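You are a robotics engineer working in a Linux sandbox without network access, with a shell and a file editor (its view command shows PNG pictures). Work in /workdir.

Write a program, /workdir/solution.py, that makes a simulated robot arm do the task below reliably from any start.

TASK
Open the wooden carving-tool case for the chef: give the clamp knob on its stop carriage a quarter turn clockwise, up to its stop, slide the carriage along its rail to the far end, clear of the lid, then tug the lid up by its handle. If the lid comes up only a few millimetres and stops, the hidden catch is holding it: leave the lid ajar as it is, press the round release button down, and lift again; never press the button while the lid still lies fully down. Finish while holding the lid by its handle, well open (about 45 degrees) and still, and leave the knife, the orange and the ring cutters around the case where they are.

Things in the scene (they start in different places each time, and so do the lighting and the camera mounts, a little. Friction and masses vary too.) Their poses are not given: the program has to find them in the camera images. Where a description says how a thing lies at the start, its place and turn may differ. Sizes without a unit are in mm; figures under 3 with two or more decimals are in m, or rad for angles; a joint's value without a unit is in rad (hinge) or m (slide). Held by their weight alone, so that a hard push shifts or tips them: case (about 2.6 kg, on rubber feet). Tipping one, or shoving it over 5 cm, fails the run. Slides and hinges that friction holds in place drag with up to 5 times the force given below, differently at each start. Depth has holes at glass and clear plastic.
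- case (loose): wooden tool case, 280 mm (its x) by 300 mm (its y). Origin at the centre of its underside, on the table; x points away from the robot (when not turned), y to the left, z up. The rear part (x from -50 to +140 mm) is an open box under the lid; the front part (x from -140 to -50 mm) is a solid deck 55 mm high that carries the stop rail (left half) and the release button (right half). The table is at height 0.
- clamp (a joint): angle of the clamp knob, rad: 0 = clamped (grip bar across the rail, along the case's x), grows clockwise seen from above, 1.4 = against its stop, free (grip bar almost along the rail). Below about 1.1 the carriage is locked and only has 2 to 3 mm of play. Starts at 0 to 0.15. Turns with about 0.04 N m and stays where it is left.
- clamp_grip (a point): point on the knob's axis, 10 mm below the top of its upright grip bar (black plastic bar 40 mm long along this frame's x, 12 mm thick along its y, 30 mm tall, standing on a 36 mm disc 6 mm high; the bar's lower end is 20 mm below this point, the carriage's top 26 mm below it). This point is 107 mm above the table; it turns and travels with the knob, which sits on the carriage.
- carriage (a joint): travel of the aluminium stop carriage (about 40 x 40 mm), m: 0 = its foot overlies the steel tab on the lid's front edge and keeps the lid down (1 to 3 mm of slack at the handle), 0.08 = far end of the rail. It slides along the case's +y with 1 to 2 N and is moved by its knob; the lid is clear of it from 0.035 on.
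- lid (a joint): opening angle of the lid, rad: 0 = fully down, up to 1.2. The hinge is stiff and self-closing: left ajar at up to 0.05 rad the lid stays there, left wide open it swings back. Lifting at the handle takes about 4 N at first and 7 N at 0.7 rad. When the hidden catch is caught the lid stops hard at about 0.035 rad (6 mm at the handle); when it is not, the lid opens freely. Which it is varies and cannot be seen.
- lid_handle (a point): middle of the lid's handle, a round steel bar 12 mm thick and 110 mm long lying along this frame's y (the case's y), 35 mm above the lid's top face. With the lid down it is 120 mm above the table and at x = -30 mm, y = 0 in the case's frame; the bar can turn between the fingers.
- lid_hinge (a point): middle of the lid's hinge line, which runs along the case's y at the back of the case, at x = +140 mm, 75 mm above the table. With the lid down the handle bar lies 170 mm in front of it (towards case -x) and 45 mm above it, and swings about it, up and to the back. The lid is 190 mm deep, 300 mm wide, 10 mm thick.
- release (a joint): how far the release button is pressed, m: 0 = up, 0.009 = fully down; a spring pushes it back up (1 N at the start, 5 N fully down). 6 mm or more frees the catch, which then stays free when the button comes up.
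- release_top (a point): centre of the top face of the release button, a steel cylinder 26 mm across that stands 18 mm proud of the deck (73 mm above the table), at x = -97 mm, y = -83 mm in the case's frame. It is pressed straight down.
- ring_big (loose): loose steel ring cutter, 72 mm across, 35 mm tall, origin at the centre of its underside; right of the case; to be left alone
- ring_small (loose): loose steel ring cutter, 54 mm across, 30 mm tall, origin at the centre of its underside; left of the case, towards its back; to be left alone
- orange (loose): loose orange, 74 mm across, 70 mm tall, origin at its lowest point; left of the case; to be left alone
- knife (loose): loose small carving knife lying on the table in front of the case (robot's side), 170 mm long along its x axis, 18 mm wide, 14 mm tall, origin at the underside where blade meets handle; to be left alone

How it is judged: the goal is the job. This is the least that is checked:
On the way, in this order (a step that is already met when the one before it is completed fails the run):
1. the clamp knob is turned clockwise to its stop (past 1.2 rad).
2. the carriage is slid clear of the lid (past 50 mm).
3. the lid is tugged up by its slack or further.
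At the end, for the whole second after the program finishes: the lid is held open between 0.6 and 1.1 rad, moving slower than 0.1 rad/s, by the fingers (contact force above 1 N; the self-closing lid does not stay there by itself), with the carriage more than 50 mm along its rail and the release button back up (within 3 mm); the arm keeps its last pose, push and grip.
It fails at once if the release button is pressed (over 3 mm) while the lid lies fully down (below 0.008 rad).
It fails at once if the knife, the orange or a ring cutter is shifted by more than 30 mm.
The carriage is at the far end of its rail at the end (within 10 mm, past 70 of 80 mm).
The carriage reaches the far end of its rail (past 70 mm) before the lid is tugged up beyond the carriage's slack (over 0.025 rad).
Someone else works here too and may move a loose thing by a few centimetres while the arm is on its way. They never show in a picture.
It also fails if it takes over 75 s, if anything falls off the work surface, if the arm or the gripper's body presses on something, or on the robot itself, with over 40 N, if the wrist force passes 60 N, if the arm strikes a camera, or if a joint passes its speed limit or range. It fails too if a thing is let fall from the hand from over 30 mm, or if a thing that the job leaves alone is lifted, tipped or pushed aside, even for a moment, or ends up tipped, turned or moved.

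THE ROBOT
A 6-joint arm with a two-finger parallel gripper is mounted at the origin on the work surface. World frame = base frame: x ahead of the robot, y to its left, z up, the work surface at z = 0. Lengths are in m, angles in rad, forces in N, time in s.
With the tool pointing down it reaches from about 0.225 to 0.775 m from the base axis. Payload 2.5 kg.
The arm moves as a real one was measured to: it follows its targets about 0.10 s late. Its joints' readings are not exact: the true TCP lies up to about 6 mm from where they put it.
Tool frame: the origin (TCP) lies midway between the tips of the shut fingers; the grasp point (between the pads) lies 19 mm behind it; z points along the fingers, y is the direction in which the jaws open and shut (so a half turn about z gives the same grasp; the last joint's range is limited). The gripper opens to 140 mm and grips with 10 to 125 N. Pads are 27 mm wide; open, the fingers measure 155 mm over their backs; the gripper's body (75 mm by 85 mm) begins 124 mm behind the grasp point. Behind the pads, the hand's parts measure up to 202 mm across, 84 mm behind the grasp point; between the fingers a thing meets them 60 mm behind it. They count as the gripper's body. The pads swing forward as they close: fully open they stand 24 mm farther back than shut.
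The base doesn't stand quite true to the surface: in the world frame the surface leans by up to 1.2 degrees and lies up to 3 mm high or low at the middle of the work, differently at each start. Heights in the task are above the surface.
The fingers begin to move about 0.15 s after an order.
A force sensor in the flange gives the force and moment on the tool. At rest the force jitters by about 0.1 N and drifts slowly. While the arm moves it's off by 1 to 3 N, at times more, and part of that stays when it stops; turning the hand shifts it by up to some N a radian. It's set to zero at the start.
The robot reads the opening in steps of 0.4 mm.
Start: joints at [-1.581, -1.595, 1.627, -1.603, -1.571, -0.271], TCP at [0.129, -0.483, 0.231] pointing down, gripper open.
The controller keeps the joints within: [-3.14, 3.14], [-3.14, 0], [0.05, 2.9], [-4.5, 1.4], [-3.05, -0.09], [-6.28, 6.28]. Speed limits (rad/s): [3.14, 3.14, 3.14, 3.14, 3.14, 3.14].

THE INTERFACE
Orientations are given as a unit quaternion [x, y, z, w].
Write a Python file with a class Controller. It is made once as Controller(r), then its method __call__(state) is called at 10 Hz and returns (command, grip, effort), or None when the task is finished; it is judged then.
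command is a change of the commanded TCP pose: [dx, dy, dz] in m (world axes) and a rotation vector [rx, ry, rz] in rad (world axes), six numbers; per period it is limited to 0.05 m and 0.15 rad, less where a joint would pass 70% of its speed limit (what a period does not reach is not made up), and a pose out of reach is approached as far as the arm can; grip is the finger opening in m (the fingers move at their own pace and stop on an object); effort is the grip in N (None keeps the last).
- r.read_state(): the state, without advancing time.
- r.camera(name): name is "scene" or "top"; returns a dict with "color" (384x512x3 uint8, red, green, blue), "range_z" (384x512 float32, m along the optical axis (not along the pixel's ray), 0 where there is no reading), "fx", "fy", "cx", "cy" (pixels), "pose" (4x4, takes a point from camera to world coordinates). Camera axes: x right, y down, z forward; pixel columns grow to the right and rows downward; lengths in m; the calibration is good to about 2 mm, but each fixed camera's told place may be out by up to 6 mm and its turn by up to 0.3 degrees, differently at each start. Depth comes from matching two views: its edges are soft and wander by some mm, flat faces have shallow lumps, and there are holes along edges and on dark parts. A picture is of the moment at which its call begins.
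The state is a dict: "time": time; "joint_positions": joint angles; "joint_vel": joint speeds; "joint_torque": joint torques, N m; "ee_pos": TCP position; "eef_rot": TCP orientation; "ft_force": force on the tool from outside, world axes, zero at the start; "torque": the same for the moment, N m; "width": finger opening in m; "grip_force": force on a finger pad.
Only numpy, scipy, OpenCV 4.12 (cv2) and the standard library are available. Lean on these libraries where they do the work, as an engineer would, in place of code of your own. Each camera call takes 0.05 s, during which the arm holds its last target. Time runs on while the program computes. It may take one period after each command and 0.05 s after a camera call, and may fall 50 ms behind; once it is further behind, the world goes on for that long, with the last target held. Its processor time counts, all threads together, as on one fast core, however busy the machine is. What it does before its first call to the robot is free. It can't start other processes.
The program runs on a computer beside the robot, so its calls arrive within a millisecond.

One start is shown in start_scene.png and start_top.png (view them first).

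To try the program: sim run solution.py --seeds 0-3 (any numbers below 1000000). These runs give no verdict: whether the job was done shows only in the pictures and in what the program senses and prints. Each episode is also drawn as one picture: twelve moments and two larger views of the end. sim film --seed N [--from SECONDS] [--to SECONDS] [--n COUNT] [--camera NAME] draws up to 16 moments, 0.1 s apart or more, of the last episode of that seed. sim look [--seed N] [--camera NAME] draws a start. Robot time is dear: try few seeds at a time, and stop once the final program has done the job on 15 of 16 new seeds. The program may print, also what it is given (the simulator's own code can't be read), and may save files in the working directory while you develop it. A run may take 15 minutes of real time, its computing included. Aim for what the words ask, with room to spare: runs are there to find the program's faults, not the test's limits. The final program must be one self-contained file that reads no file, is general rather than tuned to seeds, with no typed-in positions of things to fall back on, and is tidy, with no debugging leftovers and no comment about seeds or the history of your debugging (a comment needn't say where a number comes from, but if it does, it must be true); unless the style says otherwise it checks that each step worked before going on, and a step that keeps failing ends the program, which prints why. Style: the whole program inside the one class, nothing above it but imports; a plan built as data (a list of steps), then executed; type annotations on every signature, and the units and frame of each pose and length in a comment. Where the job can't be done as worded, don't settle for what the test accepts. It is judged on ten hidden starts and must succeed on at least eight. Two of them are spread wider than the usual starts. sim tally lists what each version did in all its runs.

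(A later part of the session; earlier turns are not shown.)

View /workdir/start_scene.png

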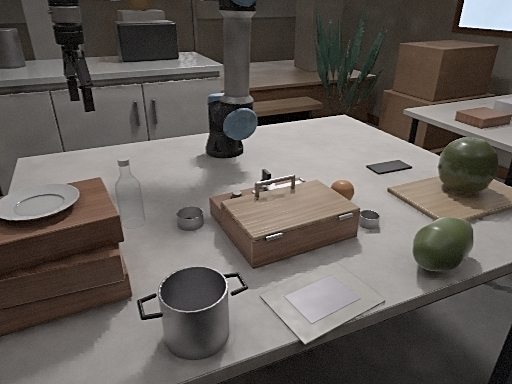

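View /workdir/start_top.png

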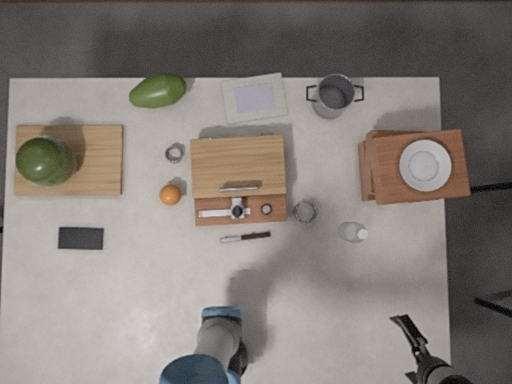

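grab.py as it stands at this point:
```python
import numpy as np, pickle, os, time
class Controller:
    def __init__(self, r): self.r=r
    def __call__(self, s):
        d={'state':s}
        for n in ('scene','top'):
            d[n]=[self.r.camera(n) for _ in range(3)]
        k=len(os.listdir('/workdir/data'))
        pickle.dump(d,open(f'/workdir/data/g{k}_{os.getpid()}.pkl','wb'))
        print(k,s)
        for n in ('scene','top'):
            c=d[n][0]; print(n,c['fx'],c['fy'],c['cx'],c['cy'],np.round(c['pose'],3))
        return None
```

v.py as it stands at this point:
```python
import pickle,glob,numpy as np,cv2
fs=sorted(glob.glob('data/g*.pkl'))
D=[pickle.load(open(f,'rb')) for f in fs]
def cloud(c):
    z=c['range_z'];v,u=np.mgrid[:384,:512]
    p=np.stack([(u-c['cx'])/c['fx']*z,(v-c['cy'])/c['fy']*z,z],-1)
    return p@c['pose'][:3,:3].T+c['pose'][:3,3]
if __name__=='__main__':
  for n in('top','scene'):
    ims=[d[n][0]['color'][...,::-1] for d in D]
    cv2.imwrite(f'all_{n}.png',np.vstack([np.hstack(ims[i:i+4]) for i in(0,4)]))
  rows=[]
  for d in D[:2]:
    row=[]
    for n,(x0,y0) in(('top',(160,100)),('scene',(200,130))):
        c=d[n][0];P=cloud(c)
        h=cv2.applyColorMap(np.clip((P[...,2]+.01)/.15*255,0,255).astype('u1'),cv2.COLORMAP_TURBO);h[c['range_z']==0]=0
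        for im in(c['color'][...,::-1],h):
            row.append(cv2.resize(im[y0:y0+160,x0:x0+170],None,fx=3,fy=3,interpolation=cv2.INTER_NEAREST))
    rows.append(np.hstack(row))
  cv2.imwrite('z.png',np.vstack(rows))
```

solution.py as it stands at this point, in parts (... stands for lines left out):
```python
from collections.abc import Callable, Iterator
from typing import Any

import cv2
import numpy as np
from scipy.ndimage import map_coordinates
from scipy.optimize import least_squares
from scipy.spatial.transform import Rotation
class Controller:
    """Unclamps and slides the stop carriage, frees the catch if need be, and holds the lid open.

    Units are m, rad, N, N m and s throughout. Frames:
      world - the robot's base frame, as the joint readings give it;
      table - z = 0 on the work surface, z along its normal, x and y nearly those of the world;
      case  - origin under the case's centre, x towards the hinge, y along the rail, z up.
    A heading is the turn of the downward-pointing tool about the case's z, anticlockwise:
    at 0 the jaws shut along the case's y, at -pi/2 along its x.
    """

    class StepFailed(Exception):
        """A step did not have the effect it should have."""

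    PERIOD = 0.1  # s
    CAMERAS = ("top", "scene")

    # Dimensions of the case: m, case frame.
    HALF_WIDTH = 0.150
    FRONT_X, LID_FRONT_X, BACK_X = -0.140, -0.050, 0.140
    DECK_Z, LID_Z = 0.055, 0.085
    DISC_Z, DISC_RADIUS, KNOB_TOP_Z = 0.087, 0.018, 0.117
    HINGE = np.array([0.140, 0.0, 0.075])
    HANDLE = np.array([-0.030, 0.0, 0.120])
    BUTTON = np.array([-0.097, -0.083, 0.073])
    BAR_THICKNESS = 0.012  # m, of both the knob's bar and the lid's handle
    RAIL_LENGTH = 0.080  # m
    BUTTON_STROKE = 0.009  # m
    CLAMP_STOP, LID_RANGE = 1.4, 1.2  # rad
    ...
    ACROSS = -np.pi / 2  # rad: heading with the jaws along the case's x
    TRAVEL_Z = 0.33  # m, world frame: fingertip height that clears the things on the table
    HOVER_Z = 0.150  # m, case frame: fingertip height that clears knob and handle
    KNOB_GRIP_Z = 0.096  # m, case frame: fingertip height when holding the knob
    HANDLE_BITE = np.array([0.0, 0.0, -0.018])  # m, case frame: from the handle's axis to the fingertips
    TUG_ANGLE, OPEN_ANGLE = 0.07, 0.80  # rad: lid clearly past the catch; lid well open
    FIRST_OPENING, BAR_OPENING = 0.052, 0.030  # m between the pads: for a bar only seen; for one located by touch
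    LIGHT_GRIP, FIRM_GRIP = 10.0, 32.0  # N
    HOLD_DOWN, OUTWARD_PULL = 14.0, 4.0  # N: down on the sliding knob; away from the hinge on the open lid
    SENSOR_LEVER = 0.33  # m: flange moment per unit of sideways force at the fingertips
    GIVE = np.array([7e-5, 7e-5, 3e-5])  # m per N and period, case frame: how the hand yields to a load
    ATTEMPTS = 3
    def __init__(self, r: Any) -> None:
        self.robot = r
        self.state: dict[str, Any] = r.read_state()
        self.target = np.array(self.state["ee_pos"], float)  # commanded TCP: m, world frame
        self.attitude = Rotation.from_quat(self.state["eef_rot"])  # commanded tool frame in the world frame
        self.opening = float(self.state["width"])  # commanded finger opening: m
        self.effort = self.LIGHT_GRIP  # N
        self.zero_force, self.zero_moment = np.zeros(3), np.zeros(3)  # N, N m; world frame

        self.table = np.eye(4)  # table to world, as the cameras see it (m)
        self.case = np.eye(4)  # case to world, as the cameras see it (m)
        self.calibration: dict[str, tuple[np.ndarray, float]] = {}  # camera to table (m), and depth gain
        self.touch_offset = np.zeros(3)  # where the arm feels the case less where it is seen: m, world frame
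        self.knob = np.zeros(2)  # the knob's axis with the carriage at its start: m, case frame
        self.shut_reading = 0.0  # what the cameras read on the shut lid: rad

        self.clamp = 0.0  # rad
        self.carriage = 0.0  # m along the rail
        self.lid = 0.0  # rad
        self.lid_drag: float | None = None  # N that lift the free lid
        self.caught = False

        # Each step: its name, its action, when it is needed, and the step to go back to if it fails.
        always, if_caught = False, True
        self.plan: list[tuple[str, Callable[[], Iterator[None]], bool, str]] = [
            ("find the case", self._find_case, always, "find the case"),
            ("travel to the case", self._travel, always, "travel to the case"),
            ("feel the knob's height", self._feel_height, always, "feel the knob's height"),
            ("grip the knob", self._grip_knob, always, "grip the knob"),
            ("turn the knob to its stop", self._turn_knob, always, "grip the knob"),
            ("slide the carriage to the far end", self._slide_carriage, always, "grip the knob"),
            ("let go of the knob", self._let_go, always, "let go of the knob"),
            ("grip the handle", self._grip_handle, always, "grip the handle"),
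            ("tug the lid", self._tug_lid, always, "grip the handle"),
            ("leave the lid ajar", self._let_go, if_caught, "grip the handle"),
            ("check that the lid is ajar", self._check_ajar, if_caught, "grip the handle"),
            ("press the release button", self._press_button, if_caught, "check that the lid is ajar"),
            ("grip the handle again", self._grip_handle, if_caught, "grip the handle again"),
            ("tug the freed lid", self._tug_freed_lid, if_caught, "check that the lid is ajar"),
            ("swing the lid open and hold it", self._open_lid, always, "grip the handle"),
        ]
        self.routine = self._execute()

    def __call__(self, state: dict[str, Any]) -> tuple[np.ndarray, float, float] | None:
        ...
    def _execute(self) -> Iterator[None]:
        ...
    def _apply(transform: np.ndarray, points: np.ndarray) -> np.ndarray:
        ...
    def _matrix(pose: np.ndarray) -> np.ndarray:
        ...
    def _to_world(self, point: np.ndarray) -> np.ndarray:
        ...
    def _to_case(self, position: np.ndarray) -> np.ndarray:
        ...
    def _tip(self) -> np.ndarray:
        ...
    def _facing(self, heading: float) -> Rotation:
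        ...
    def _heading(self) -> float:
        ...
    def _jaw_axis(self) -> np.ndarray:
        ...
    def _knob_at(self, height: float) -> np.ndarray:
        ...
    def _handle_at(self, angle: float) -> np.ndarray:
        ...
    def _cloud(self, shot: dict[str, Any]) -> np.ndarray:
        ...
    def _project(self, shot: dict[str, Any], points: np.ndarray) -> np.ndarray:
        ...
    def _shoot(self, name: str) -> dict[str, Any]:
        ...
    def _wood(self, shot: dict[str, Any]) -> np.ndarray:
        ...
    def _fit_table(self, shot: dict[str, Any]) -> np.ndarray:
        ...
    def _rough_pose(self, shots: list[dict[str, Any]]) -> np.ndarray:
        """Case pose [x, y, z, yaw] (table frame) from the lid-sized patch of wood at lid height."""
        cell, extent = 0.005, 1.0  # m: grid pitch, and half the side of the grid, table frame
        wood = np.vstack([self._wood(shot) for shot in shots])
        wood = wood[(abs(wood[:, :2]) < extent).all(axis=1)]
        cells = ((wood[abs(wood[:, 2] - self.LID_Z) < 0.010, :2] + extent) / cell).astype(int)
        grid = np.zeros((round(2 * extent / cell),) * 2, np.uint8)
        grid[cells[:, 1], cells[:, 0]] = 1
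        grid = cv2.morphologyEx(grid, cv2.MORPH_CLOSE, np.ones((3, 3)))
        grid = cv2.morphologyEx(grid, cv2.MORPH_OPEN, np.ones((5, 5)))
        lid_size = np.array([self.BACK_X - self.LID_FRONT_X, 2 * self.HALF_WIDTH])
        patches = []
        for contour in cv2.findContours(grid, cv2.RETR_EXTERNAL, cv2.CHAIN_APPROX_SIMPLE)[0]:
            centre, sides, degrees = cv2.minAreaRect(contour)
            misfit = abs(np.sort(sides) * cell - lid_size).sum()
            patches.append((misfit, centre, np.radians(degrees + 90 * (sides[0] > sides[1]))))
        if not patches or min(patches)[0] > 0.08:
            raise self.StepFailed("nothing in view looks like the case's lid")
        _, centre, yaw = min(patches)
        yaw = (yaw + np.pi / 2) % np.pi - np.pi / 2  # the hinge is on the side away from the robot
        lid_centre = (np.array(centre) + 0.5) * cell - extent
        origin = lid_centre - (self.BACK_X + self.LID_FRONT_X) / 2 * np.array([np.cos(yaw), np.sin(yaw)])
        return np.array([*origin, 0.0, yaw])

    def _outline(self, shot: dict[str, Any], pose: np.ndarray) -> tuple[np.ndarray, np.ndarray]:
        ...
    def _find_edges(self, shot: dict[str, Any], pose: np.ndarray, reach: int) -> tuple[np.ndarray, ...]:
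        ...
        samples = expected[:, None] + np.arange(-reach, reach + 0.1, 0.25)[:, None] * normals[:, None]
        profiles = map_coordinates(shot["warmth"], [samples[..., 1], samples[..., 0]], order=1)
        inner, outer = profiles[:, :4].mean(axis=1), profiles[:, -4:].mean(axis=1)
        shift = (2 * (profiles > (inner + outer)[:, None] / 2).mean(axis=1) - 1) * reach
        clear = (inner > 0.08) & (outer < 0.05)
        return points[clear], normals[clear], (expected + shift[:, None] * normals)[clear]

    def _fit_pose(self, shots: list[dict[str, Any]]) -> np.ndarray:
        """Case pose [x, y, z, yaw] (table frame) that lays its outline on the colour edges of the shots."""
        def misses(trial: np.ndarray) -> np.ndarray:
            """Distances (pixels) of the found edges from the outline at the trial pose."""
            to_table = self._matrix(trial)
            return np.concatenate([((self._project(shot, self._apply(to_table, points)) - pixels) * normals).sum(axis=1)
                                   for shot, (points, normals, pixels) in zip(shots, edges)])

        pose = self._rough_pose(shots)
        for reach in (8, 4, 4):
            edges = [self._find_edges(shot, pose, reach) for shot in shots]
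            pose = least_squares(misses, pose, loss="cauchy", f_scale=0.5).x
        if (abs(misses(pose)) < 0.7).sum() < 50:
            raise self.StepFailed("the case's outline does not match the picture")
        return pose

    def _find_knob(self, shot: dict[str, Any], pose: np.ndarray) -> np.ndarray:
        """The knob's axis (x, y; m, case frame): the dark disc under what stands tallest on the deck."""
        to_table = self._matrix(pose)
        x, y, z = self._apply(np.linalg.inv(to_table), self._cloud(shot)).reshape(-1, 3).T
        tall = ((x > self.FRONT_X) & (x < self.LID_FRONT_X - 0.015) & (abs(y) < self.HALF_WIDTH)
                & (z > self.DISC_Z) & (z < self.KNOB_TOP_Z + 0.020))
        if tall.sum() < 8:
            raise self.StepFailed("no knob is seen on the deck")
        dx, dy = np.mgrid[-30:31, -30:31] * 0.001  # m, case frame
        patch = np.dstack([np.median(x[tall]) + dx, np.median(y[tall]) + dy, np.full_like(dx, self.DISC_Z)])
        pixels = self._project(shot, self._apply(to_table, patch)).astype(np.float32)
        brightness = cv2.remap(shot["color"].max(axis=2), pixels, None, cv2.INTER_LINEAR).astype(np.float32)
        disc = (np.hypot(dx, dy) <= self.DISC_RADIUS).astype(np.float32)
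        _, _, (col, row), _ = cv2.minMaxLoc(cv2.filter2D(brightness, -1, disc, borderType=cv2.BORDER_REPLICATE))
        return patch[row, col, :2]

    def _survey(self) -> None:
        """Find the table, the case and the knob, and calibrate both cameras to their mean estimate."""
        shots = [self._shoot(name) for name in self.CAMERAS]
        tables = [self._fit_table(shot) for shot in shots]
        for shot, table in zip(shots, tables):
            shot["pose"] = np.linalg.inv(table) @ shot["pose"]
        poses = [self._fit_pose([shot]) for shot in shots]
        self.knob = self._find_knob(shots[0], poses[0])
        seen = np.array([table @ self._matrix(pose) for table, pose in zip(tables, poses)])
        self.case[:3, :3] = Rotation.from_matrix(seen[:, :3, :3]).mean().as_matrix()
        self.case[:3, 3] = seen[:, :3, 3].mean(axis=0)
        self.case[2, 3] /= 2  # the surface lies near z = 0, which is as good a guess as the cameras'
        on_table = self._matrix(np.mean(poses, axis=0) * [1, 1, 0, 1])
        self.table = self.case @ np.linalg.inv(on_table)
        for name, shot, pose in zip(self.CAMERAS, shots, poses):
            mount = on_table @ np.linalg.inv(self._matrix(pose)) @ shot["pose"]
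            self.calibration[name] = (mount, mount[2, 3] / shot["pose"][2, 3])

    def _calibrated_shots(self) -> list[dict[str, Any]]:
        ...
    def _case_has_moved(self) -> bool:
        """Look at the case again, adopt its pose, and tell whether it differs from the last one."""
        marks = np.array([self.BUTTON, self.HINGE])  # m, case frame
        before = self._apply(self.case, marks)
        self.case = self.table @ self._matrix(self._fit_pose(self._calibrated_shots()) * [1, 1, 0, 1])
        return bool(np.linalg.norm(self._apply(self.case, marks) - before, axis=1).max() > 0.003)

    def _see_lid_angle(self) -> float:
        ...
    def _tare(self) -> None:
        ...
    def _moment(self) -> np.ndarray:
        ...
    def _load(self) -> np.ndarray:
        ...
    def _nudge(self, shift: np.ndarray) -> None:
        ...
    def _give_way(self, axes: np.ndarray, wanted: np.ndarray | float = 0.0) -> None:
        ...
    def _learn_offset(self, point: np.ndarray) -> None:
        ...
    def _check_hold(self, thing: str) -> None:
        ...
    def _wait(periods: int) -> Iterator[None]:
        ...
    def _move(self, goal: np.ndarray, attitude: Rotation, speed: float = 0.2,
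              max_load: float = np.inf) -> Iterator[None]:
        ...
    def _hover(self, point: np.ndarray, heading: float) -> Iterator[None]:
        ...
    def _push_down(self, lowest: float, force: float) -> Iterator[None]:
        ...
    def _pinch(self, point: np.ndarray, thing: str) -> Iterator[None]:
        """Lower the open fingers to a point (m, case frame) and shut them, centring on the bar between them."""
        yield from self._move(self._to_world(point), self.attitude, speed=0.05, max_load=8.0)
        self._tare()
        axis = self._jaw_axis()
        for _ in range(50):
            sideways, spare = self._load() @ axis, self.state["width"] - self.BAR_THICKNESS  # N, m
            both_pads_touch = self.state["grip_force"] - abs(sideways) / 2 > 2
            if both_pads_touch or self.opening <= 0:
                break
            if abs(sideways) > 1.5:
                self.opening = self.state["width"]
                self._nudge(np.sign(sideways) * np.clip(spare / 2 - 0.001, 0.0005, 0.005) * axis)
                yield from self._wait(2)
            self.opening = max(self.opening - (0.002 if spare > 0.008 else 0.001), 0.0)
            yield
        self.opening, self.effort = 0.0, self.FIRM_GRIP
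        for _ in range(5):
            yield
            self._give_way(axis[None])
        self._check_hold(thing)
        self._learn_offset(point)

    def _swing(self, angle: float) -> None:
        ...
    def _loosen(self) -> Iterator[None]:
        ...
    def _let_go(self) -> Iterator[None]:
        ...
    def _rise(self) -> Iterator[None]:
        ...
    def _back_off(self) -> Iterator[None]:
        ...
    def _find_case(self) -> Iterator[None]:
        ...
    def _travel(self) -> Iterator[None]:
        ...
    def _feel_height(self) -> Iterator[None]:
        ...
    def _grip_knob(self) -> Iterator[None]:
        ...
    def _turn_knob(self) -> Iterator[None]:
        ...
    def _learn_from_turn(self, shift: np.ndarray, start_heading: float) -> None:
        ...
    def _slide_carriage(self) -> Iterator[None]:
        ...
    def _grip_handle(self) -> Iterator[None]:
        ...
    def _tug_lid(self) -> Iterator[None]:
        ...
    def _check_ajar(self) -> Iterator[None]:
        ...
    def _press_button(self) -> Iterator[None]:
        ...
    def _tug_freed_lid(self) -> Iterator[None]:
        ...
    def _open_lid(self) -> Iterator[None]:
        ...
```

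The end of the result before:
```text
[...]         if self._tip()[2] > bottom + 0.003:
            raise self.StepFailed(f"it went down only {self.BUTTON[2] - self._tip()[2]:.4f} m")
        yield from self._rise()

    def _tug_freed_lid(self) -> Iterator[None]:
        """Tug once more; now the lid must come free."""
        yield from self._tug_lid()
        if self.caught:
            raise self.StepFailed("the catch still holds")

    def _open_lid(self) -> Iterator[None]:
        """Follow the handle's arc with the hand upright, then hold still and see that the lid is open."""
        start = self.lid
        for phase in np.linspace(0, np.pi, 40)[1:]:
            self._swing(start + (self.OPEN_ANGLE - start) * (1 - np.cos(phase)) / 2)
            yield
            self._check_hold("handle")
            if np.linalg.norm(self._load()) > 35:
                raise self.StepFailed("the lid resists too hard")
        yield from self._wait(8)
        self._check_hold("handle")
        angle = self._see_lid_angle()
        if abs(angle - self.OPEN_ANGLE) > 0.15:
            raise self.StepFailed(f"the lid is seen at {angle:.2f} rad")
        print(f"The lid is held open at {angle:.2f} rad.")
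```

```bash
cd /workdir; python3 - <<'E'
s=open('solution.py').read()
for a,b in [("its action, when it is needed, and the step to go back to if it fails.","its action, whether only a caught lid needs it, and the step to resume at if it fails."),
("    A heading is the turn","    Lengths written out in the motion code are in m, in the case frame, unless a comment says otherwise.\n    A heading is the turn")]:
    assert s.count(a)==1,a
    s=s.replace(a,b)
open('solution.py','w').write(s)
E
awk 'length>120' solution.py; sim run solution.py --seeds 100-103; sim run solution.py --seeds 104-107
```

```text
seed 100: ran (43.65 s, 0.05 s of it while the program computed)
  peaks (forces smoothed over 0.04 s; joint_speed as a share of its limit): {'wrist_N': 15.22, 'joint_speed': 0.37}
  printed:
    The carriage met the end of its rail after 0.0804 m.
    The lid is held open at 0.77 rad.
seed 101: ran (57.57 s, 0.07 s of it while the program computed)
  peaks (forces smoothed over 0.04 s; joint_speed as a share of its limit): {'wrist_N': 17.69, 'joint_speed': 0.39}
  printed:
    The carriage met the end of its rail after 0.0810 m.
    The catch holds the lid at 0.035 rad.
    The lid is held open at 0.76 rad.
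seed 102: ran (43.6 s, 0.1 s of it while the program computed)
  peaks (forces smoothed over 0.04 s; joint_speed as a share of its limit): {'wrist_N': 15.84, 'joint_speed': 0.39}
  printed:
    The carriage met the end of its rail after 0.0795 m.
    The lid is held open at 0.78 rad.
seed 103: ran (43.26 s, 0.06 s of it while the program computed)
  peaks (forces smoothed over 0.04 s; joint_speed as a share of its limit): {'wrist_N': 15.81, 'joint_speed': 0.37}
  printed:
    The carriage met the end of its rail after 0.0809 m.
    The lid is held open at 0.77 rad.
seed 100 drawn, picture: /workdir/pics/film_27_100.png
seed 101 drawn, picture: /workdir/pics/film_27_101.png
seed 102 drawn, picture: /workdir/pics/film_27_102.png
seed 103 drawn, picture: /workdir/pics/film_27_103.png
4 run
seed 104: ran (56.48 s, 0.07 s of it while the program computed)
  peaks (forces smoothed over 0.04 s; joint_speed as a share of its limit): {'wrist_N': 15.96, 'joint_speed': 0.39}
  printed:
    The carriage met the end of its rail after 0.0795 m.
    The catch holds the lid at 0.035 rad.
    The lid is held open at 0.76 rad.
seed 105: ran (42.46 s, 0.06 s of it while the program computed)
  peaks (forces smoothed over 0.04 s; joint_speed as a share of its limit): {'wrist_N': 15.69, 'joint_speed': 0.39}
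  printed:
    The carriage met the end of its rail after 0.0806 m.
    The lid is held open at 0.76 rad.
seed 106: ran (43.87 s, 0.07 s of it while the program computed)
  peaks (forces smoothed over 0.04 s; joint_speed as a share of its limit): {'wrist_N': 16.59, 'joint_speed': 0.39}
  printed:
    The carriage met the end of its rail after 0.0804 m.
    The lid is held open at 0.78 rad.
seed 107: ran (43.28 s, 0.07 s of it while the program computed)
  peaks (forces smoothed over 0.04 s; joint_speed as a share of its limit): {'wrist_N': 15.13, 'joint_speed': 0.39}
  printed:
    The carriage met the end of its rail after 0.0808 m.
    The lid is held open at 0.76 rad.
seed 104 drawn, picture: /workdir/pics/film_31_104.png
seed 105 drawn, picture: /workdir/pics/film_31_105.png
seed 106 drawn, picture: /workdir/pics/film_31_106.png
seed 107 drawn, picture: /workdir/pics/film_31_107.png
4 run
```

View /workdir/pics/film_27_101.png

```bash
cd /workdir; sim run solution.py --seeds 108-111; sim run solution.py --seeds 112-115
```

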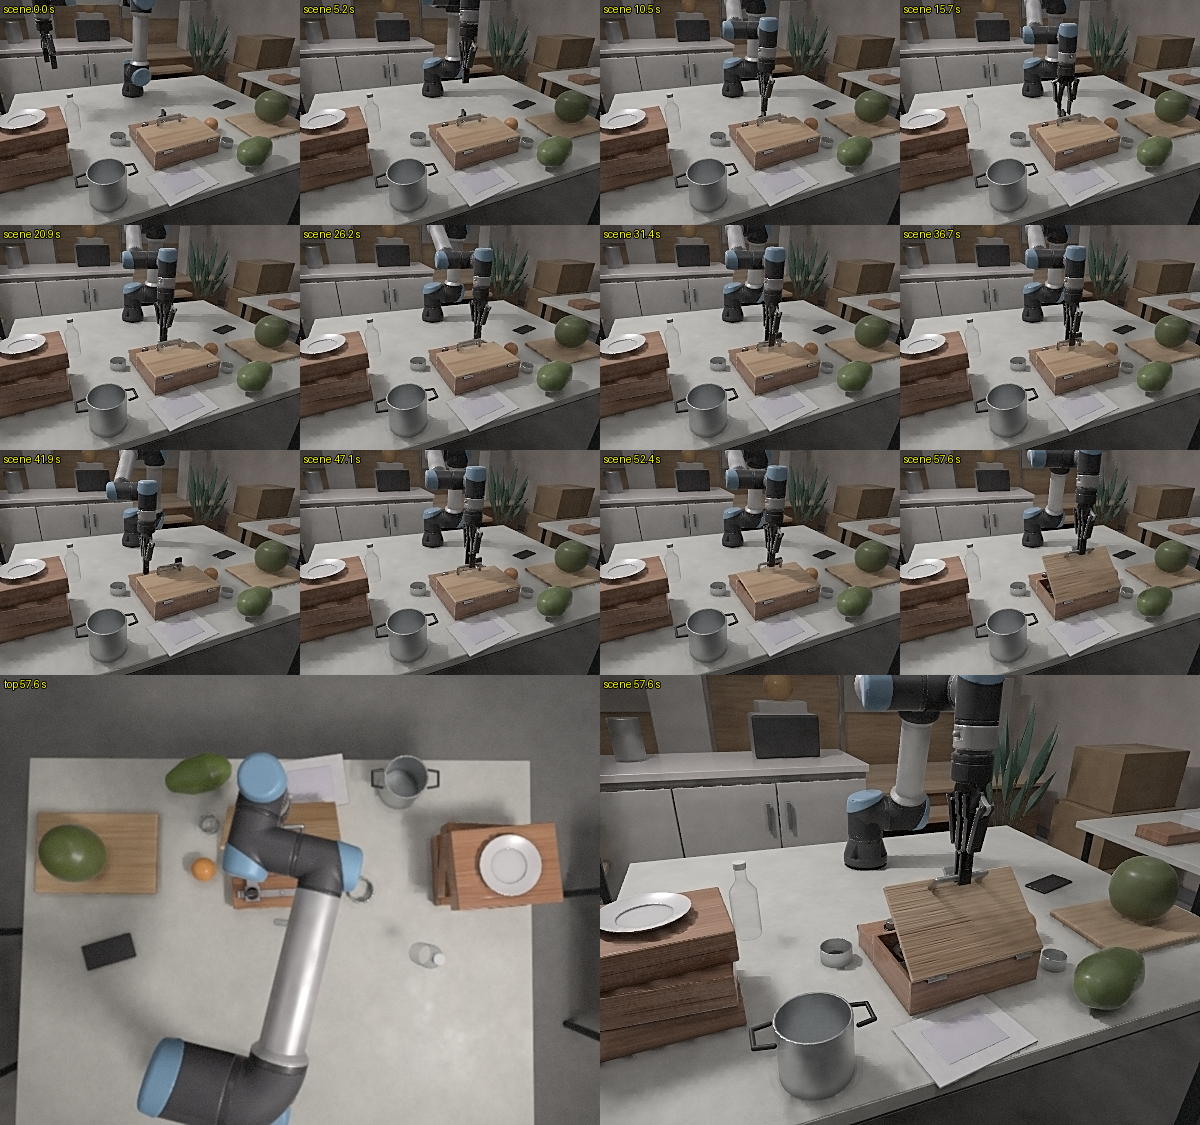

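```text
seed 108: ran (58.36 s, 0.06 s of it while the program computed)
  peaks (forces smoothed over 0.04 s; joint_speed as a share of its limit): {'wrist_N': 18.7, 'joint_speed': 0.39}
  printed:
    The carriage met the end of its rail after 0.0800 m.
    The catch holds the lid at 0.034 rad.
    The lid is held open at 0.77 rad.
seed 109: ran (54.06 s, 0.06 s of it while the program computed)
  peaks (forces smoothed over 0.04 s; joint_speed as a share of its limit): {'wrist_N': 16.14, 'joint_speed': 0.39}
  printed:
    The carriage met the end of its rail after 0.0801 m.
    The lid is held open at 0.76 rad.
seed 110: ran (56.86 s, 0.06 s of it while the program computed)
  peaks (forces smoothed over 0.04 s; joint_speed as a share of its limit): {'wrist_N': 16.19, 'joint_speed': 0.39}
  printed:
    The carriage met the end of its rail after 0.0803 m.
    The catch holds the lid at 0.035 rad.
    The lid is held open at 0.77 rad.
seed 111: ran (44.25 s, 0.05 s of it while the program computed)
  peaks (forces smoothed over 0.04 s; joint_speed as a share of its limit): {'wrist_N': 16.26, 'joint_speed': 0.37}
  printed:
    The carriage met the end of its rail after 0.0804 m.
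    The lid is held open at 0.76 rad.
seed 108 drawn, picture: /workdir/pics/film_35_108.png
seed 109 drawn, picture: /workdir/pics/film_35_109.png
seed 110 drawn, picture: /workdir/pics/film_35_110.png
seed 111 drawn, picture: /workdir/pics/film_35_111.png
4 run
seed 112: ran (57.77 s, 0.07 s of it while the program computed)
  peaks (forces smoothed over 0.04 s; joint_speed as a share of its limit): {'wrist_N': 17.88, 'joint_speed': 0.39}
  printed:
    The carriage met the end of its rail after 0.0796 m.
    The catch holds the lid at 0.036 rad.
    The lid is held open at 0.76 rad.
seed 113: ran (44.73 s, 2.02 s of it while the program computed)
  peaks (forces smoothed over 0.04 s; joint_speed as a share of its limit): {'wrist_N': 15.1, 'joint_speed': 0.39}
  printed:
    Could not find the case: the case's outline does not match the picture.
    The carriage met the end of its rail after 0.0802 m.
    The lid is held open at 0.76 rad.
seed 114: ran (42.66 s, 0.06 s of it while the program computed)
  peaks (forces smoothed over 0.04 s; joint_speed as a share of its limit): {'wrist_N': 16.32, 'joint_speed': 0.39}
  printed:
    The carriage met the end of its rail after 0.0800 m.
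    The lid is held open at 0.77 rad.
seed 115: ran (57.97 s, 0.07 s of it while the program computed)
  peaks (forces smoothed over 0.04 s; joint_speed as a share of its limit): {'wrist_N': 16.57, 'joint_speed': 0.39}
  printed:
    The carriage met the end of its rail after 0.0805 m.
    The catch holds the lid at 0.036 rad.
    The lid is held open at 0.77 rad.
seed 112 drawn, picture: /workdir/pics/film_39_112.png
seed 113 drawn, picture: /workdir/pics/film_39_113.png
seed 114 drawn, picture: /workdir/pics/film_39_114.png
seed 115 drawn, picture: /workdir/pics/film_39_115.png
4 run
```

```bash
cd /workdir; cat solution.py dev_tail.py > dev.py; sim run dev.py --seeds 109 | tee o.txt; f=$(grep -o 'log [-0-9.]*' o.txt | cut -d' ' -f2); grep 'grip the' logs/$f.txt | awk '{w=$(NF-2)} w<20' | head -60 | cut -c1-140; mkdir -p data_old; mv data/* data_old/; sim run grab.py --seeds 113 >/dev/null; mv data/g0* data/g9_113.pkl; mv data_old/* data/; ls data
```

```text
seed 109: ran (43.17 s, 0.07 s of it while the program computed)
  peaks (forces smoothed over 0.04 s; joint_speed as a share of its limit): {'wrist_N': 16.05, 'joint_speed': 0.39}
  printed:
       lid seen -0.0009
    0.4 find the case          tip [-420.3 -603.5  225.2] off [0. 0. 0.] pk [0. 0. 0.] cl 0.00 ca 0.0 lid 0.000 w 139.9 drag None False
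    4.8 travel to the case     tip [-99.1   7.  331.7] off [0. 0. 0.] pk [0.1 0.3 2. ] cl 0.00 ca 0.0 lid 0.000 w 0.0 drag None False
    11.5 feel the knob's height tip [-101.    10.1  130.5] off [ 0.  -0.1 -2.9] pk [2.6 0.1 7.3] cl 0.00 ca 0.0 lid 0.000 w 0.0 drag None False
    18.5 grip the knob          tip [-101.1   10.3   96.1] off [ 0.   0.  -2.9] pk [1.  0.2 2.1] cl 0.00 ca 0.0 lid 0.000 w 10.6 drag None False
    22.4 turn the knob to its s tip [-101.    10.1   96.2] off [-0.3  0.  -2.9] pk [1.  0.3 2.1] cl 1.40 ca 0.1 lid 0.000 w 10.6 drag None False
    The carriage met the end of its rail after 0.0801 m.
    27.2 slide the carriage to  tip [-101.8   90.1   95.8] off [-0.3  0.  -2.9] pk [ 3.6  3.  14.4] cl 1.40 ca 80.0 lid 0.000 w 10.6 drag None False
    28.7 let go of the knob     tip [-102.9   90.   150. ] off [-0.3  0.  -2.9] pk [ 0.4  5.8 14.3] cl 1.40 ca 80.0 lid 0.000 w 29.9 drag None False
    34.2 grip the handle        tip [-30.    0.  102.1] off [-0.7  0.1 -2.9] pk [2.7 0.2 2. ] cl 1.40 ca 80.0 lid 0.000 w 10.2 drag None False
    37.0 tug the lid            tip [-26.9   0.1 112.6] off [-0.7  0.1 -2.9] pk [2.  0.6 6.8] cl 1.40 ca 80.0 lid 0.070 w 10.2 drag 5.062030749366965 False
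       lid seen 0.7647
    The lid is held open at 0.76 rad.
    41.7 swing the lid open and tip [ 50.6   0.4 211.9] off [-0.7  0.1 -2.9] pk [7.5 1.6 7.5] cl 1.40 ca 80.0 lid 0.800 w 9.8 drag 5.062030749366965 False
    raw F [-5.3  1.1 -7.5] load [-6.   1.6 -7.5]
    case shift in swing [-0.1  0.2  5.5]
    log 0.0742 case [611.6  69.2  -0.5] -6.07521953398723 [-101.1   10.3]
seed 109 drawn, picture: /workdir/pics/film_40_109.png
1 run
11.47 grip the kno tip [-101.    10.1  130.5] F [-0.1  0.1 -0.8] cmd [-101.1   10.1  130.5] Mz 0.01 h -1.568 w 0.0 g 0.0
11.67 grip the kno tip [-101.1   10.1  130.5] F [-0.1  0.1 -1.1] cmd [-101.1   10.1  130.7] Mz 0.01 h -1.565 w 0.0 g 0.0
11.77 grip the kno tip [-101.1   10.1  130.6] F [-0.1  0.1 -1. ] cmd [-101.1   10.1  130.9] Mz 0.01 h -1.552 w 9.8 g 0.0
17.37 grip the kno tip [-101.1   10.3   96. ] F [ 0. -0.  0.] cmd [-101.1   10.3   96. ] Mz -0.00 h -0.001 w 18.1 g 0.0
17.47 grip the kno tip [-101.1   10.3   96. ] F [-0.  -0.  -0.1] cmd [-101.1   10.3   96. ] Mz 0.00 h -0.001 w 15.9 g 0.0
17.57 grip the kno tip [-101.1   10.3   96. ] F [ 0.  -0.  -0.1] cmd [-101.1   10.3   96. ] Mz -0.00 h -0.001 w 15.1 g 0.0
17.67 grip the kno tip [-101.1   10.3   96. ] F [0.  0.  0.1] cmd [-101.1   10.3   96. ] Mz -0.00 h -0.001 w 14.0 g 0.0
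17.77 grip the kno tip [-101.1   10.3   96. ] F [ 0.1 -0.  -0.3] cmd [-101.1   10.3   96. ] Mz -0.00 h -0.001 w 12.9 g 0.0
17.87 grip the kno tip [-101.1   10.3   96. ] F [-0.   0.2  0. ] cmd [-101.1   10.3   96. ] Mz -0.04 h -0.001 w 12.1 g 1.0
17.97 grip the kno tip [-101.1   10.3   96. ] F [-0.3  0.2  0.6] cmd [-101.1   10.3   96. ] Mz -0.11 h -0.001 w 11.7 g 9.9
18.07 grip the kno tip [-101.1   10.3   96.1] F [-0.7  0.2  1.5] cmd [-101.1   10.3   96. ] Mz -0.12 h -0.001 w 11.0 g 23.4
18.17 grip the kno tip [-101.1   10.3   96.1] F [-1.   0.1  2. ] cmd [-101.1   10.3   96. ] Mz -0.12 h -0.001 w 10.6 g 32.8
18.27 grip the kno tip [-101.1   10.3   96.1] F [-0.9  0.1  2. ] cmd [-101.1   10.3   96. ] Mz -0.12 h -0.001 w 10.6 g 32.8
18.37 grip the kno tip [-101.1   10.4   96.1] F [-1.   0.1  2.1] cmd [-101.1   10.3   96. ] Mz -0.12 h -0.001 w 10.6 g 32.8
32.77 grip the han tip [-30.   0. 102.] F [ 0.1 -0.  -0. ] cmd [-30.   0. 102.] Mz -0.00 h -1.570 w 18.1 g 0.0
32.87 grip the han tip [-30.   0. 102.] F [ 0.1 -0.  -0.3] cmd [-30.   0. 102.] Mz 0.01 h -1.570 w 15.9 g 0.0
32.97 grip the han tip [-30.  -0. 102.] F [ 0.  -0.1 -0.1] cmd [-30.   0. 102.] Mz -0.00 h -1.570 w 15.1 g 0.0
33.07 grip the han tip [-30.   0. 102.] F [ 0.  -0.   0.1] cmd [-30.   0. 102.] Mz -0.01 h -1.570 w 14.0 g 0.0
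33.17 grip the han tip [-30.  -0. 102.] F [-0.6  0.  -0. ] cmd [-30.   0. 102.] Mz -0.00 h -1.570 w 13.2 g 0.3
33.27 grip the han tip [-30.3   0.  101.9] F [-2.7 -0.2  2. ] cmd [-30.5  -0.  102. ] Mz 0.06 h -1.570 w 12.1 g 2.5
33.37 grip the han tip [-30.3   0.  102. ] F [-1.7 -0.1  1.3] cmd [-30.5  -0.  102. ] Mz 0.15 h -1.570 w 11.3 g 9.7
33.47 grip the han tip [-30.4   0.  102. ] F [ 0.7  0.  -0.6] cmd [-30.5  -0.  102. ] Mz 0.05 h -1.570 w 12.1 g 2.5
33.57 grip the han tip [-30.4   0.  102. ] F [ 0.9  0.1 -0.6] cmd [-30.5  -0.  102. ] Mz 0.04 h -1.570 w 12.1 g 2.3
33.67 grip the han tip [-30.4   0.  102. ] F [ 0.7  0.1 -0.2] cmd [-30.5  -0.  102. ] Mz 0.18 h -1.570 w 11.3 g 9.6
33.77 grip the han tip [-30.4   0.  102. ] F [0.5 0.  0.2] cmd [-30.5  -0.  102. ] Mz 0.27 h -1.570 w 11.0 g 19.3
33.87 grip the han tip [-30.4   0.  102.1] F [ 0.1 -0.1  0.9] cmd [-30.5  -0.  102. ] Mz 0.36 h -1.570 w 10.2 g 31.7
33.97 grip the han tip [-30.4   0.  102.1] F [-0.  -0.   1.2] cmd [-30.5  -0.  102. ] Mz 0.38 h -1.570 w 10.2 g 31.7
34.07 grip the han tip [-30.4   0.  102.1] F [-0.1 -0.1  1.2] cmd [-30.5  -0.  102. ] Mz 0.39 h -1.570 w 10.2 g 31.7
g0_867.pkl
g1_871.pkl
g1_874.pkl
g3_869.pkl
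g4_1990.pkl
g5_1988.pkl
g6_1997.pkl
g7_1994.pkl
g9_113.pkl
```

View /workdir/pics/film_35_109.png

```bash
cd /workdir; cat > t3.py <<'E'
from v import D
import solution,numpy as np,time,cv2
np.set_printoptions(precision=4,suppress=True,linewidth=200)
class Rb:
    def __init__(s,d):s.d=d;s.i=0
    def camera(s,n):return s.d[n][s.i]
    def read_state(s):return s.d['state']
d=D[-1];rows=[]
for n in('top','scene'):
  row=[]
  for i in range(3):
    r=Rb(d);r.i=i;c=solution.Controller(r);s=c._shoot(n);T=c._fit_table(s);s['pose']=np.linalg.inv(T)@s['pose']
    p=c._rough_pose([s]);e=c._find_edges(s,p,8);t=time.time()
    try:q=c._fit_pose([s])
    except Exception as x:q=p;print(x)
    print(n,p,len(e[0]),q,len(c._find_edges(s,q,4)[0]),time.time()-t)
    im=cv2.resize(s['color'][...,::-1],None,fx=3,fy=3)
    for u in c._project(s,c._apply(c._matrix(p),c._outline(s,p)[0])):cv2.circle(im,tuple((u*3+1).astype(int)),1,(0,0,255),-1)
    for u in e[2]:cv2.circle(im,tuple((u*3+1).astype(int)),1,(0,255,0),-1)
    u=(e[2].mean(0)*3).astype(int);row.append(im[u[1]-240:u[1]+240,u[0]-320:u[0]+320])
  rows.append(np.hstack(row))
  print('warmth table',np.median(s['warmth'][250:300,100:150]))
cv2.imwrite('z.png',np.vstack(rows))
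E
python3 t3.py
```

View /workdir/z.png

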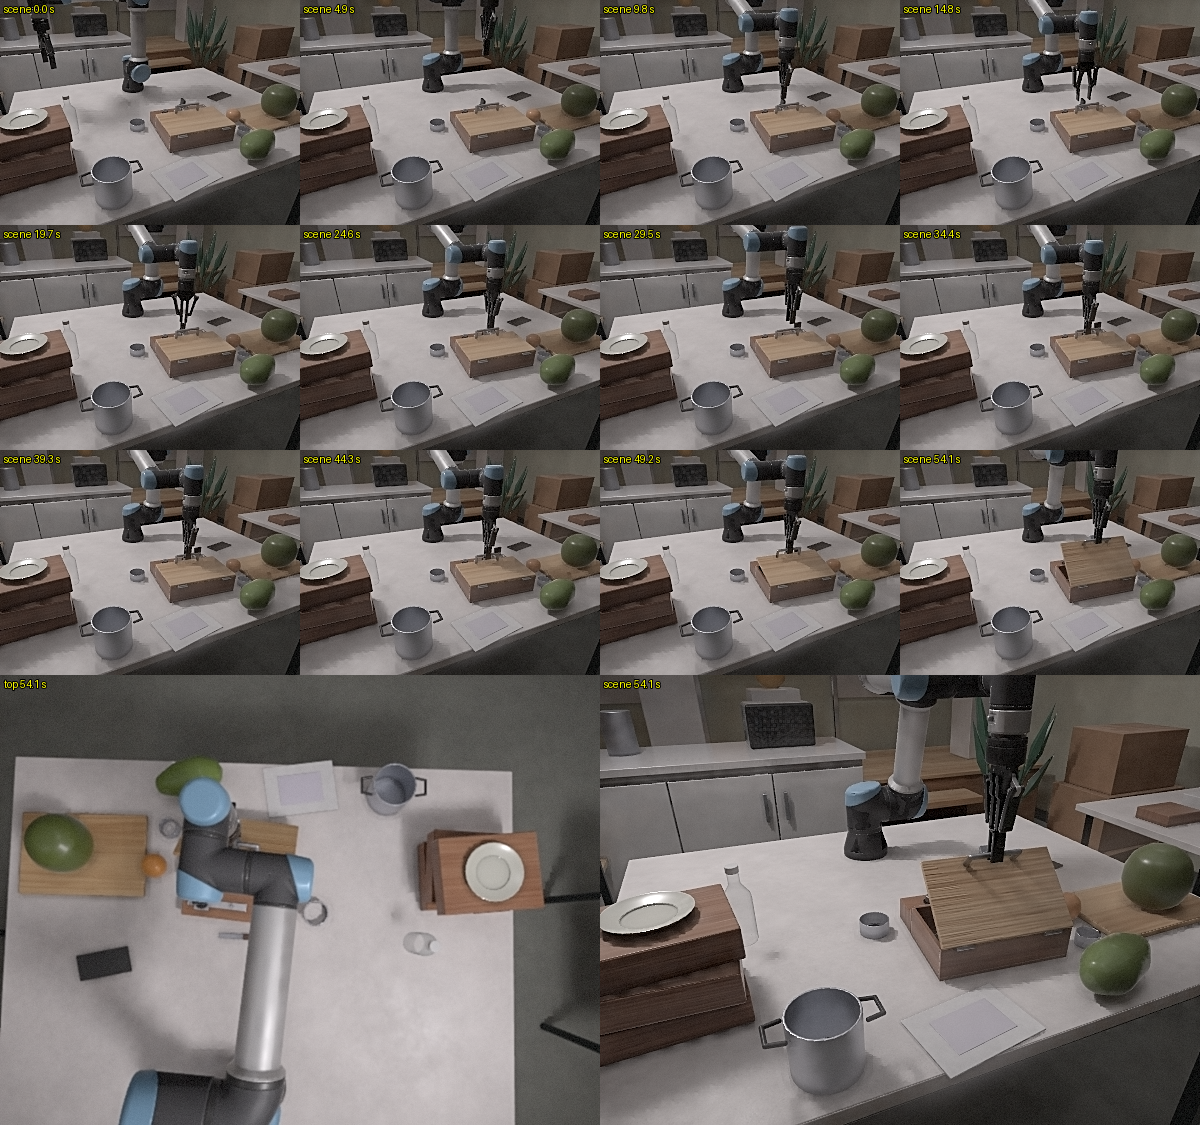

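```text
top [ 0.537  -0.1603  0.     -0.1882] 142 [ 0.5368 -0.1611 -0.008  -0.19  ] 158 0.028580904006958008
top [ 0.5369 -0.1585  0.     -0.2018] 144 [ 0.5368 -0.161  -0.0073 -0.1895] 158 0.033353567123413086
top [ 0.5356 -0.1612  0.     -0.1853] 143 [ 0.5368 -0.161  -0.0076 -0.189 ] 158 0.028152942657470703
warmth table 0.009208103
scene [ 0.539  -0.1526  0.     -0.0588] 78 [ 0.5207 -0.1616 -0.0051 -0.1865] 109 0.03962254524230957
the case's outline does not match the picture
scene [ 0.5372 -0.145   0.     -0.1244] 79 [ 0.5372 -0.145   0.     -0.1244] 53 2.0673327445983887
scene [ 0.5334 -0.1483  0.     -0.1419] 75 [ 0.521  -0.162  -0.0051 -0.1847] 107 0.029239177703857422
warmth table 0.021999914
```

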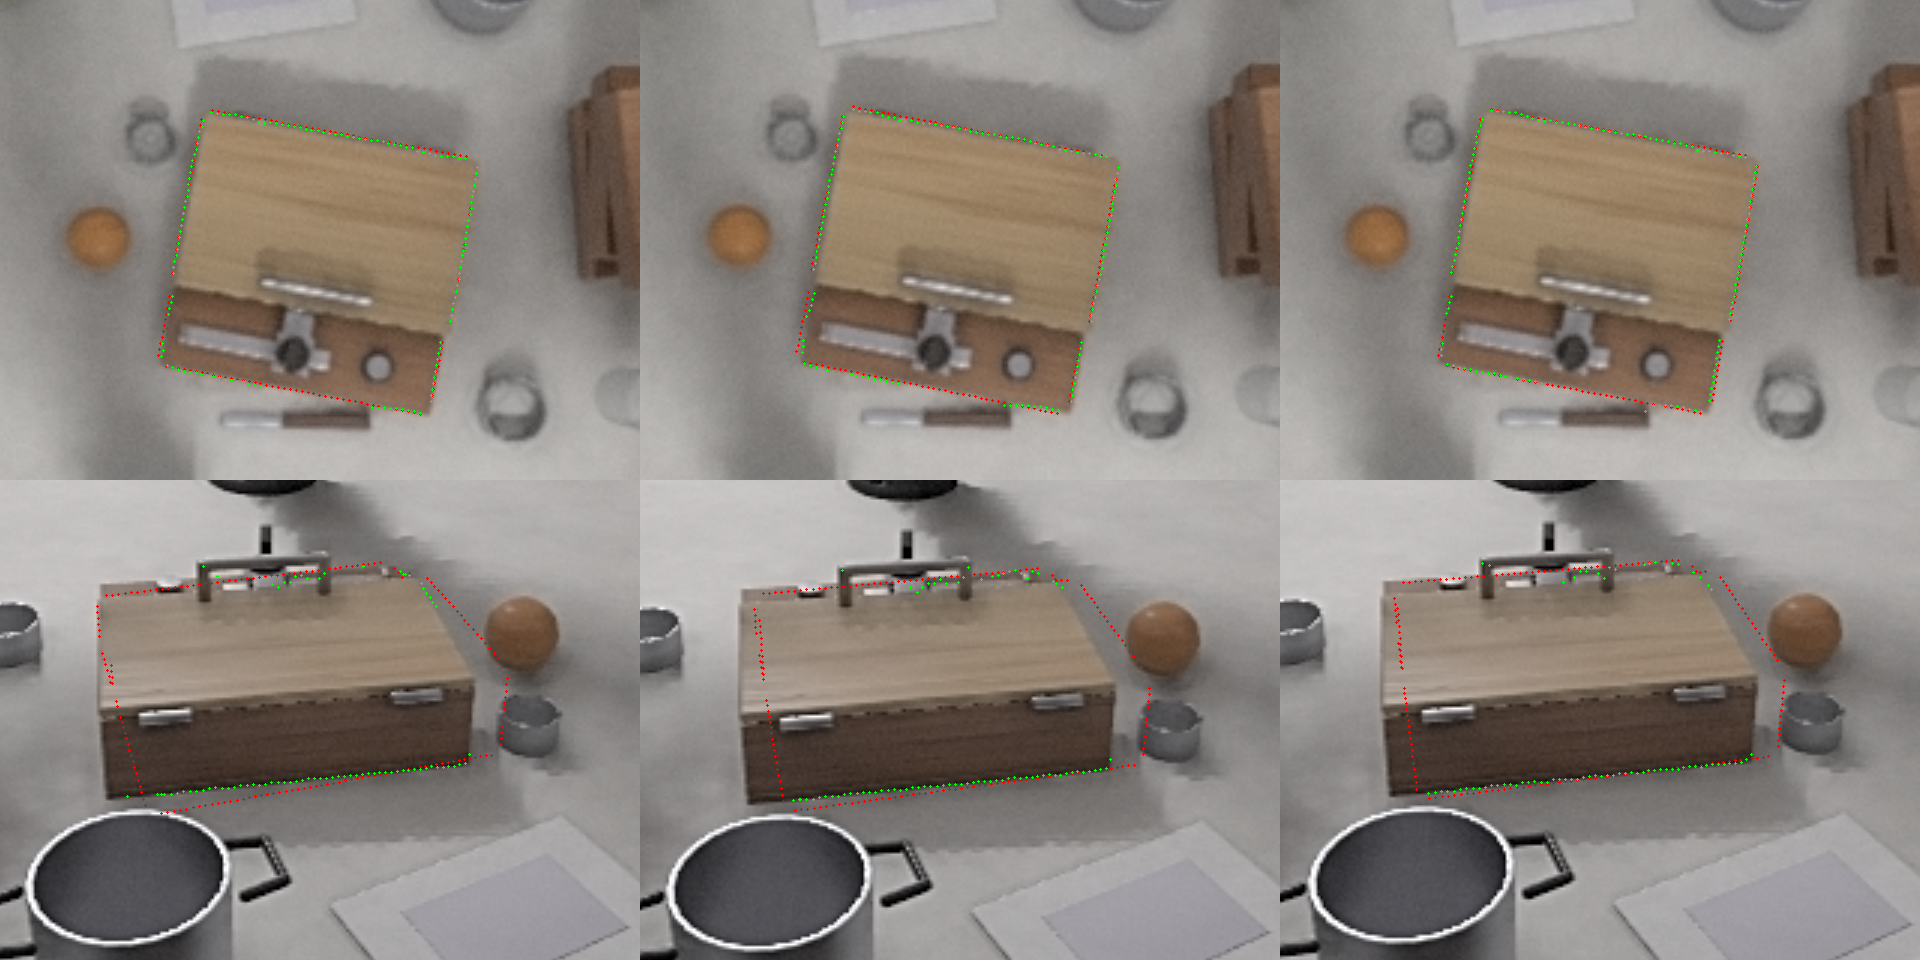

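```bash
cd /workdir; cat > ed.py <<'E'
s=open('solution.py').read()
def rp(a,b):
    global s
    assert s.count(a)==1,a
    s=s.replace(a,b)
def between(a,b,new):
    global s
    i=s.index(a);j=s.index(b,i);s=s[:i]+new+s[j:]
between('        for _ in range(50):','        self.opening, self.effort = 0.0, self.FIRM','''        widest = self.opening  # m; shrinks at every one-sided touch, so that the centring always ends
        while self.opening > 0:
            sideways, spare = self._load() @ axis, self.state["width"] - self.BAR_THICKNESS  # N, m
            both_pads_touch = self.state["grip_force"] - abs(sideways) / 2 > 2
            if both_pads_touch or spare < 0.001:
                break
            if abs(sideways) > 1.5:
                self.opening = widest = min(self.state["width"], widest - 0.002)
                self._nudge(np.sign(sideways) * np.clip(spare / 2 - 0.001, 0.0005, 0.005) * axis)
                yield from self._wait(2)
            self.opening = max(self.opening - (0.002 if spare > 0.008 else 0.001), 0.0)
            yield
''')
rp('self.opening = widest = min(self.state["width"], widest - 0.002)','self.opening = widest = max(min(self.state["width"], widest - 0.002), 0.0)')
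rp('if not patches or min(patches)[0] > 0.08:','if not patches:')
between('    def _fit_pose(','    def _find_knob','''    def _refine_pose(self, shots: list[dict[str, Any]], pose: np.ndarray) -> tuple[float, np.ndarray]:
        """Lay the outline on the colour edges: the share that matches, and the pose [x, y, z, yaw] (table frame)."""
        def misses(trial: np.ndarray) -> np.ndarray:
            """Distances (pixels) of the found edges from the outline at the trial pose (m, rad; table frame)."""
            to_table = self._matrix(trial)
            return np.concatenate([((self._project(shot, self._apply(to_table, points)) - pixels) * normals).sum(axis=1)
                                   for shot, (points, normals, pixels) in zip(shots, edges)])

        for reach in (10, 6, 4):
            edges = [self._find_edges(shot, pose, reach) for shot in shots]
            if len(misses(pose)) < 20:
                return 0.0, pose
            pose = least_squares(misses, pose, loss="cauchy", f_scale=0.5, max_nfev=30).x
        return (abs(misses(pose)) < 0.7).sum() / sum(len(self._outline(shot, pose)[0]) for shot in shots), pose

    def _fit_pose(self, shots: list[dict[str, Any]], guesses: list[np.ndarray]) -> np.ndarray:
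        """The case pose [x, y, z, yaw] (m, rad; table frame) that fits the shots best, refined from the guesses."""
        match, pose = max((self._refine_pose(shots, guess) for guess in guesses), key=itemgetter(0))
        if match < 0.35:
            raise self.StepFailed("the case's outline does not match the picture")
        return pose

''')
rp('from typing','from operator import itemgetter\nfrom typing')
rp('''        poses = [self._fit_pose([shot]) for shot in shots]
        self.knob = self._find_knob(shots[0], poses[0])
''','''        top, scene = shots
        from_above = self._fit_pose([top], [self._rough_pose([top])])
        poses = [from_above, self._fit_pose([scene], [from_above * self.ON_TABLE, self._rough_pose([scene])])]
        self.knob = self._find_knob(top, from_above)
''')
rp('''        on_table = self._matrix(np.mean(poses, axis=0) * [1, 1, 0, 1])
''','''        self.pose = np.mean(poses, axis=0) * self.ON_TABLE
        on_table = self._matrix(self.pose)
''')
rp('''        self.case = self.table @ self._matrix(self._fit_pose(self._calibrated_shots()) * [1, 1, 0, 1])
''','''        shots = self._calibrated_shots()
        self.pose = self._fit_pose(shots, [self.pose, self._rough_pose(shots)]) * self.ON_TABLE
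        self.case = self.table @ self._matrix(self.pose)
''')
rp('''    CAMERAS = ("top", "scene")
''','''    CAMERAS = ("top", "scene")
    ON_TABLE = np.array([1, 1, 0, 1])  # factor that sets a pose [x, y, z, yaw] down on the table
''')
rp('''        self.case = np.eye(4)  #''','''        self.pose = np.zeros(4)  # the case's [x, y, z, yaw]: m, rad; table frame
        self.case = np.eye(4)  #''')
open('solution.py','w').write(s)
E
python3 ed.py; awk 'length>120' solution.py
cat > t4.py <<'E'
from v import D
import solution,numpy as np,time
np.set_printoptions(precision=2,suppress=True,linewidth=200)
class Rb:
    def __init__(s,d):s.d=d;s.i=0
    def camera(s,n):return s.d[n][s.i]
    def read_state(s):return s.d['state']
class C(solution.Controller):
    def _refine_pose(s,a,b):
        r=super()._refine_pose(a,b);s.m.append(r[0]);return r
rng=np.random.default_rng(0)
for d in D:
  for i in range(3):
    r=Rb(d);r.i=i;c=C(r);c.m=[];t=time.process_time();c._survey();t=time.process_time()-t;p=c.pose.copy();r.i=(i+1)%3
    c.pose=p+np.r_[rng.uniform(-.04,.04,2)*[i%2,1],0,rng.uniform(-.1,.1)*i];t2=time.process_time();c._case_has_moved()
    print(p*1e3,np.array(c.m),(c.pose-p)*1e3,round(t,2),round(time.process_time()-t2,2))
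E
python3 t4.py
```

```text
[ 576.18  -26.12   -0.   -382.25] [0.92 0.63 0.63 0.78 0.79] [ 0.02  0.12  0.   -0.58] 0.14 0.1
[ 576.09  -26.07   -0.   -381.36] [0.92 0.64 0.64 0.78 0.79] [-0.01  0.    0.   -0.36] 0.13 0.1
[ 576.13  -26.06   -0.   -381.87] [0.92 0.64 0.64 0.78 0.79] [ 0.08 -0.07  0.   -0.74] 0.14 0.1
[ 590.87   -7.53   -0.   -193.32] [0.9  0.79 0.79 0.84 0.85] [-0.05  0.11  0.   -0.22] 0.14 0.1
[ 591.12   -7.58   -0.   -194.01] [0.9  0.78 0.79 0.84 0.85] [ 0.02 -0.02  0.   -0.27] 0.13 0.11
[ 590.98   -7.57   -0.   -194.1 ] [0.94 0.78 0.79 0.84 0.84] [-0.01 -0.08  0.    0.52] 0.15 0.1
[558.36  18.49  -0.   467.64] [0.88 0.7  0.7  0.79 0.79] [-0.02 -0.04  0.   -0.14] 0.14 0.1
[557.96  18.69  -0.   467.12] [0.86 0.71 0.71 0.81 0.81] [ 0.01 -0.05  0.    0.45] 0.13 0.1
[558.57  18.22  -0.   467.99] [0.89 0.71 0.71 0.77 0.8 ] [-0.03  0.09  0.   -0.21] 0.13 0.1
[608.39  97.11  -0.   269.53] [0.94 0.58 0.58 0.76 0.76] [ 0.03  0.09  0.   -0.4 ] 0.13 0.1
[608.33  97.32  -0.   268.33] [0.94 0.6  0.59 0.76 0.76] [ 0.04 -0.05  0.    0.24] 0.14 0.09
[608.61  97.12  -0.   268.44] [0.94 0.59 0.6  0.76 0.76] [-0.07 -0.05  0.    0.2 ] 0.13 0.1
[571.18 -51.24   0.    17.81] [0.96 0.66 0.66 0.81 0.81] [0.02 0.06 0.   0.02] 0.13 0.09
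[571.38 -51.25   0.    17.67] [0.98 0.66 0.66 0.8  0.81] [ 0.05 -0.1   0.    0.06] 0.12 0.09
[570.93 -51.06   0.    16.53] [0.97 0.67 0.67 0.81 0.81] [0.02 0.04 0.   0.38] 0.13 0.1
[563.75 -20.66  -0.   267.51] [0.96 0.67 0.66 0.81 0.81] [ 0.    0.05  0.   -0.31] 0.14 0.1
[563.61 -20.55  -0.   267.18] [0.95 0.67 0.66 0.81 0.81] [ 0.09 -0.03  0.   -0.19] 0.14 0.1
[563.75 -20.62  -0.   267.44] [0.96 0.68 0.68 0.81 0.8 ] [-0.   -0.    0.   -0.26] 0.14 0.1
[524.99   8.44  -0.    13.2 ] [0.98 0.75 0.75 0.85 0.85] [-0.03 -0.08  0.   -0.08] 0.14 0.09
[524.88   8.44  -0.    12.94] [0.98 0.74 0.74 0.86 0.86] [ 0.06  0.02  0.   -0.28] 0.13 0.1
[524.95   8.38  -0.    13.62] [0.98 0.75 0.74 0.86 0.85] [-0.03 -0.02  0.   -0.15] 0.13 0.1
[548.27  37.28  -0.    -2.47] [0.96 0.73 0.73 0.85 0.86] [ 0.09 -0.04  0.    0.  ] 0.13 0.09
[548.68  37.06  -0.    -2.44] [0.97 0.75 0.75 0.85 0.85] [-0.07  0.08  0.    0.01] 0.13 0.09
[548.28  37.35  -0.    -2.6 ] [0.96 0.75 0.75 0.84 0.85] [-0.01 -0.06  0.   -0.33] 0.13 0.1
[ 528.58 -161.33   -0.   -188.23] [0.94 0.56 0.58 0.73 0.75] [-0.02 -0.05  0.   -0.21] 0.13 0.09
[ 528.61 -161.29   -0.   -188.18] [0.94 0.56 0.56 0.75 0.75] [-0.05 -0.04  0.   -0.22] 0.13 0.09
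[ 528.72 -161.53   -0.   -187.52] [0.94 0.56 0.56 0.74 0.74] [ 0.08 -0.    0.    0.05] 0.13 0.09
```

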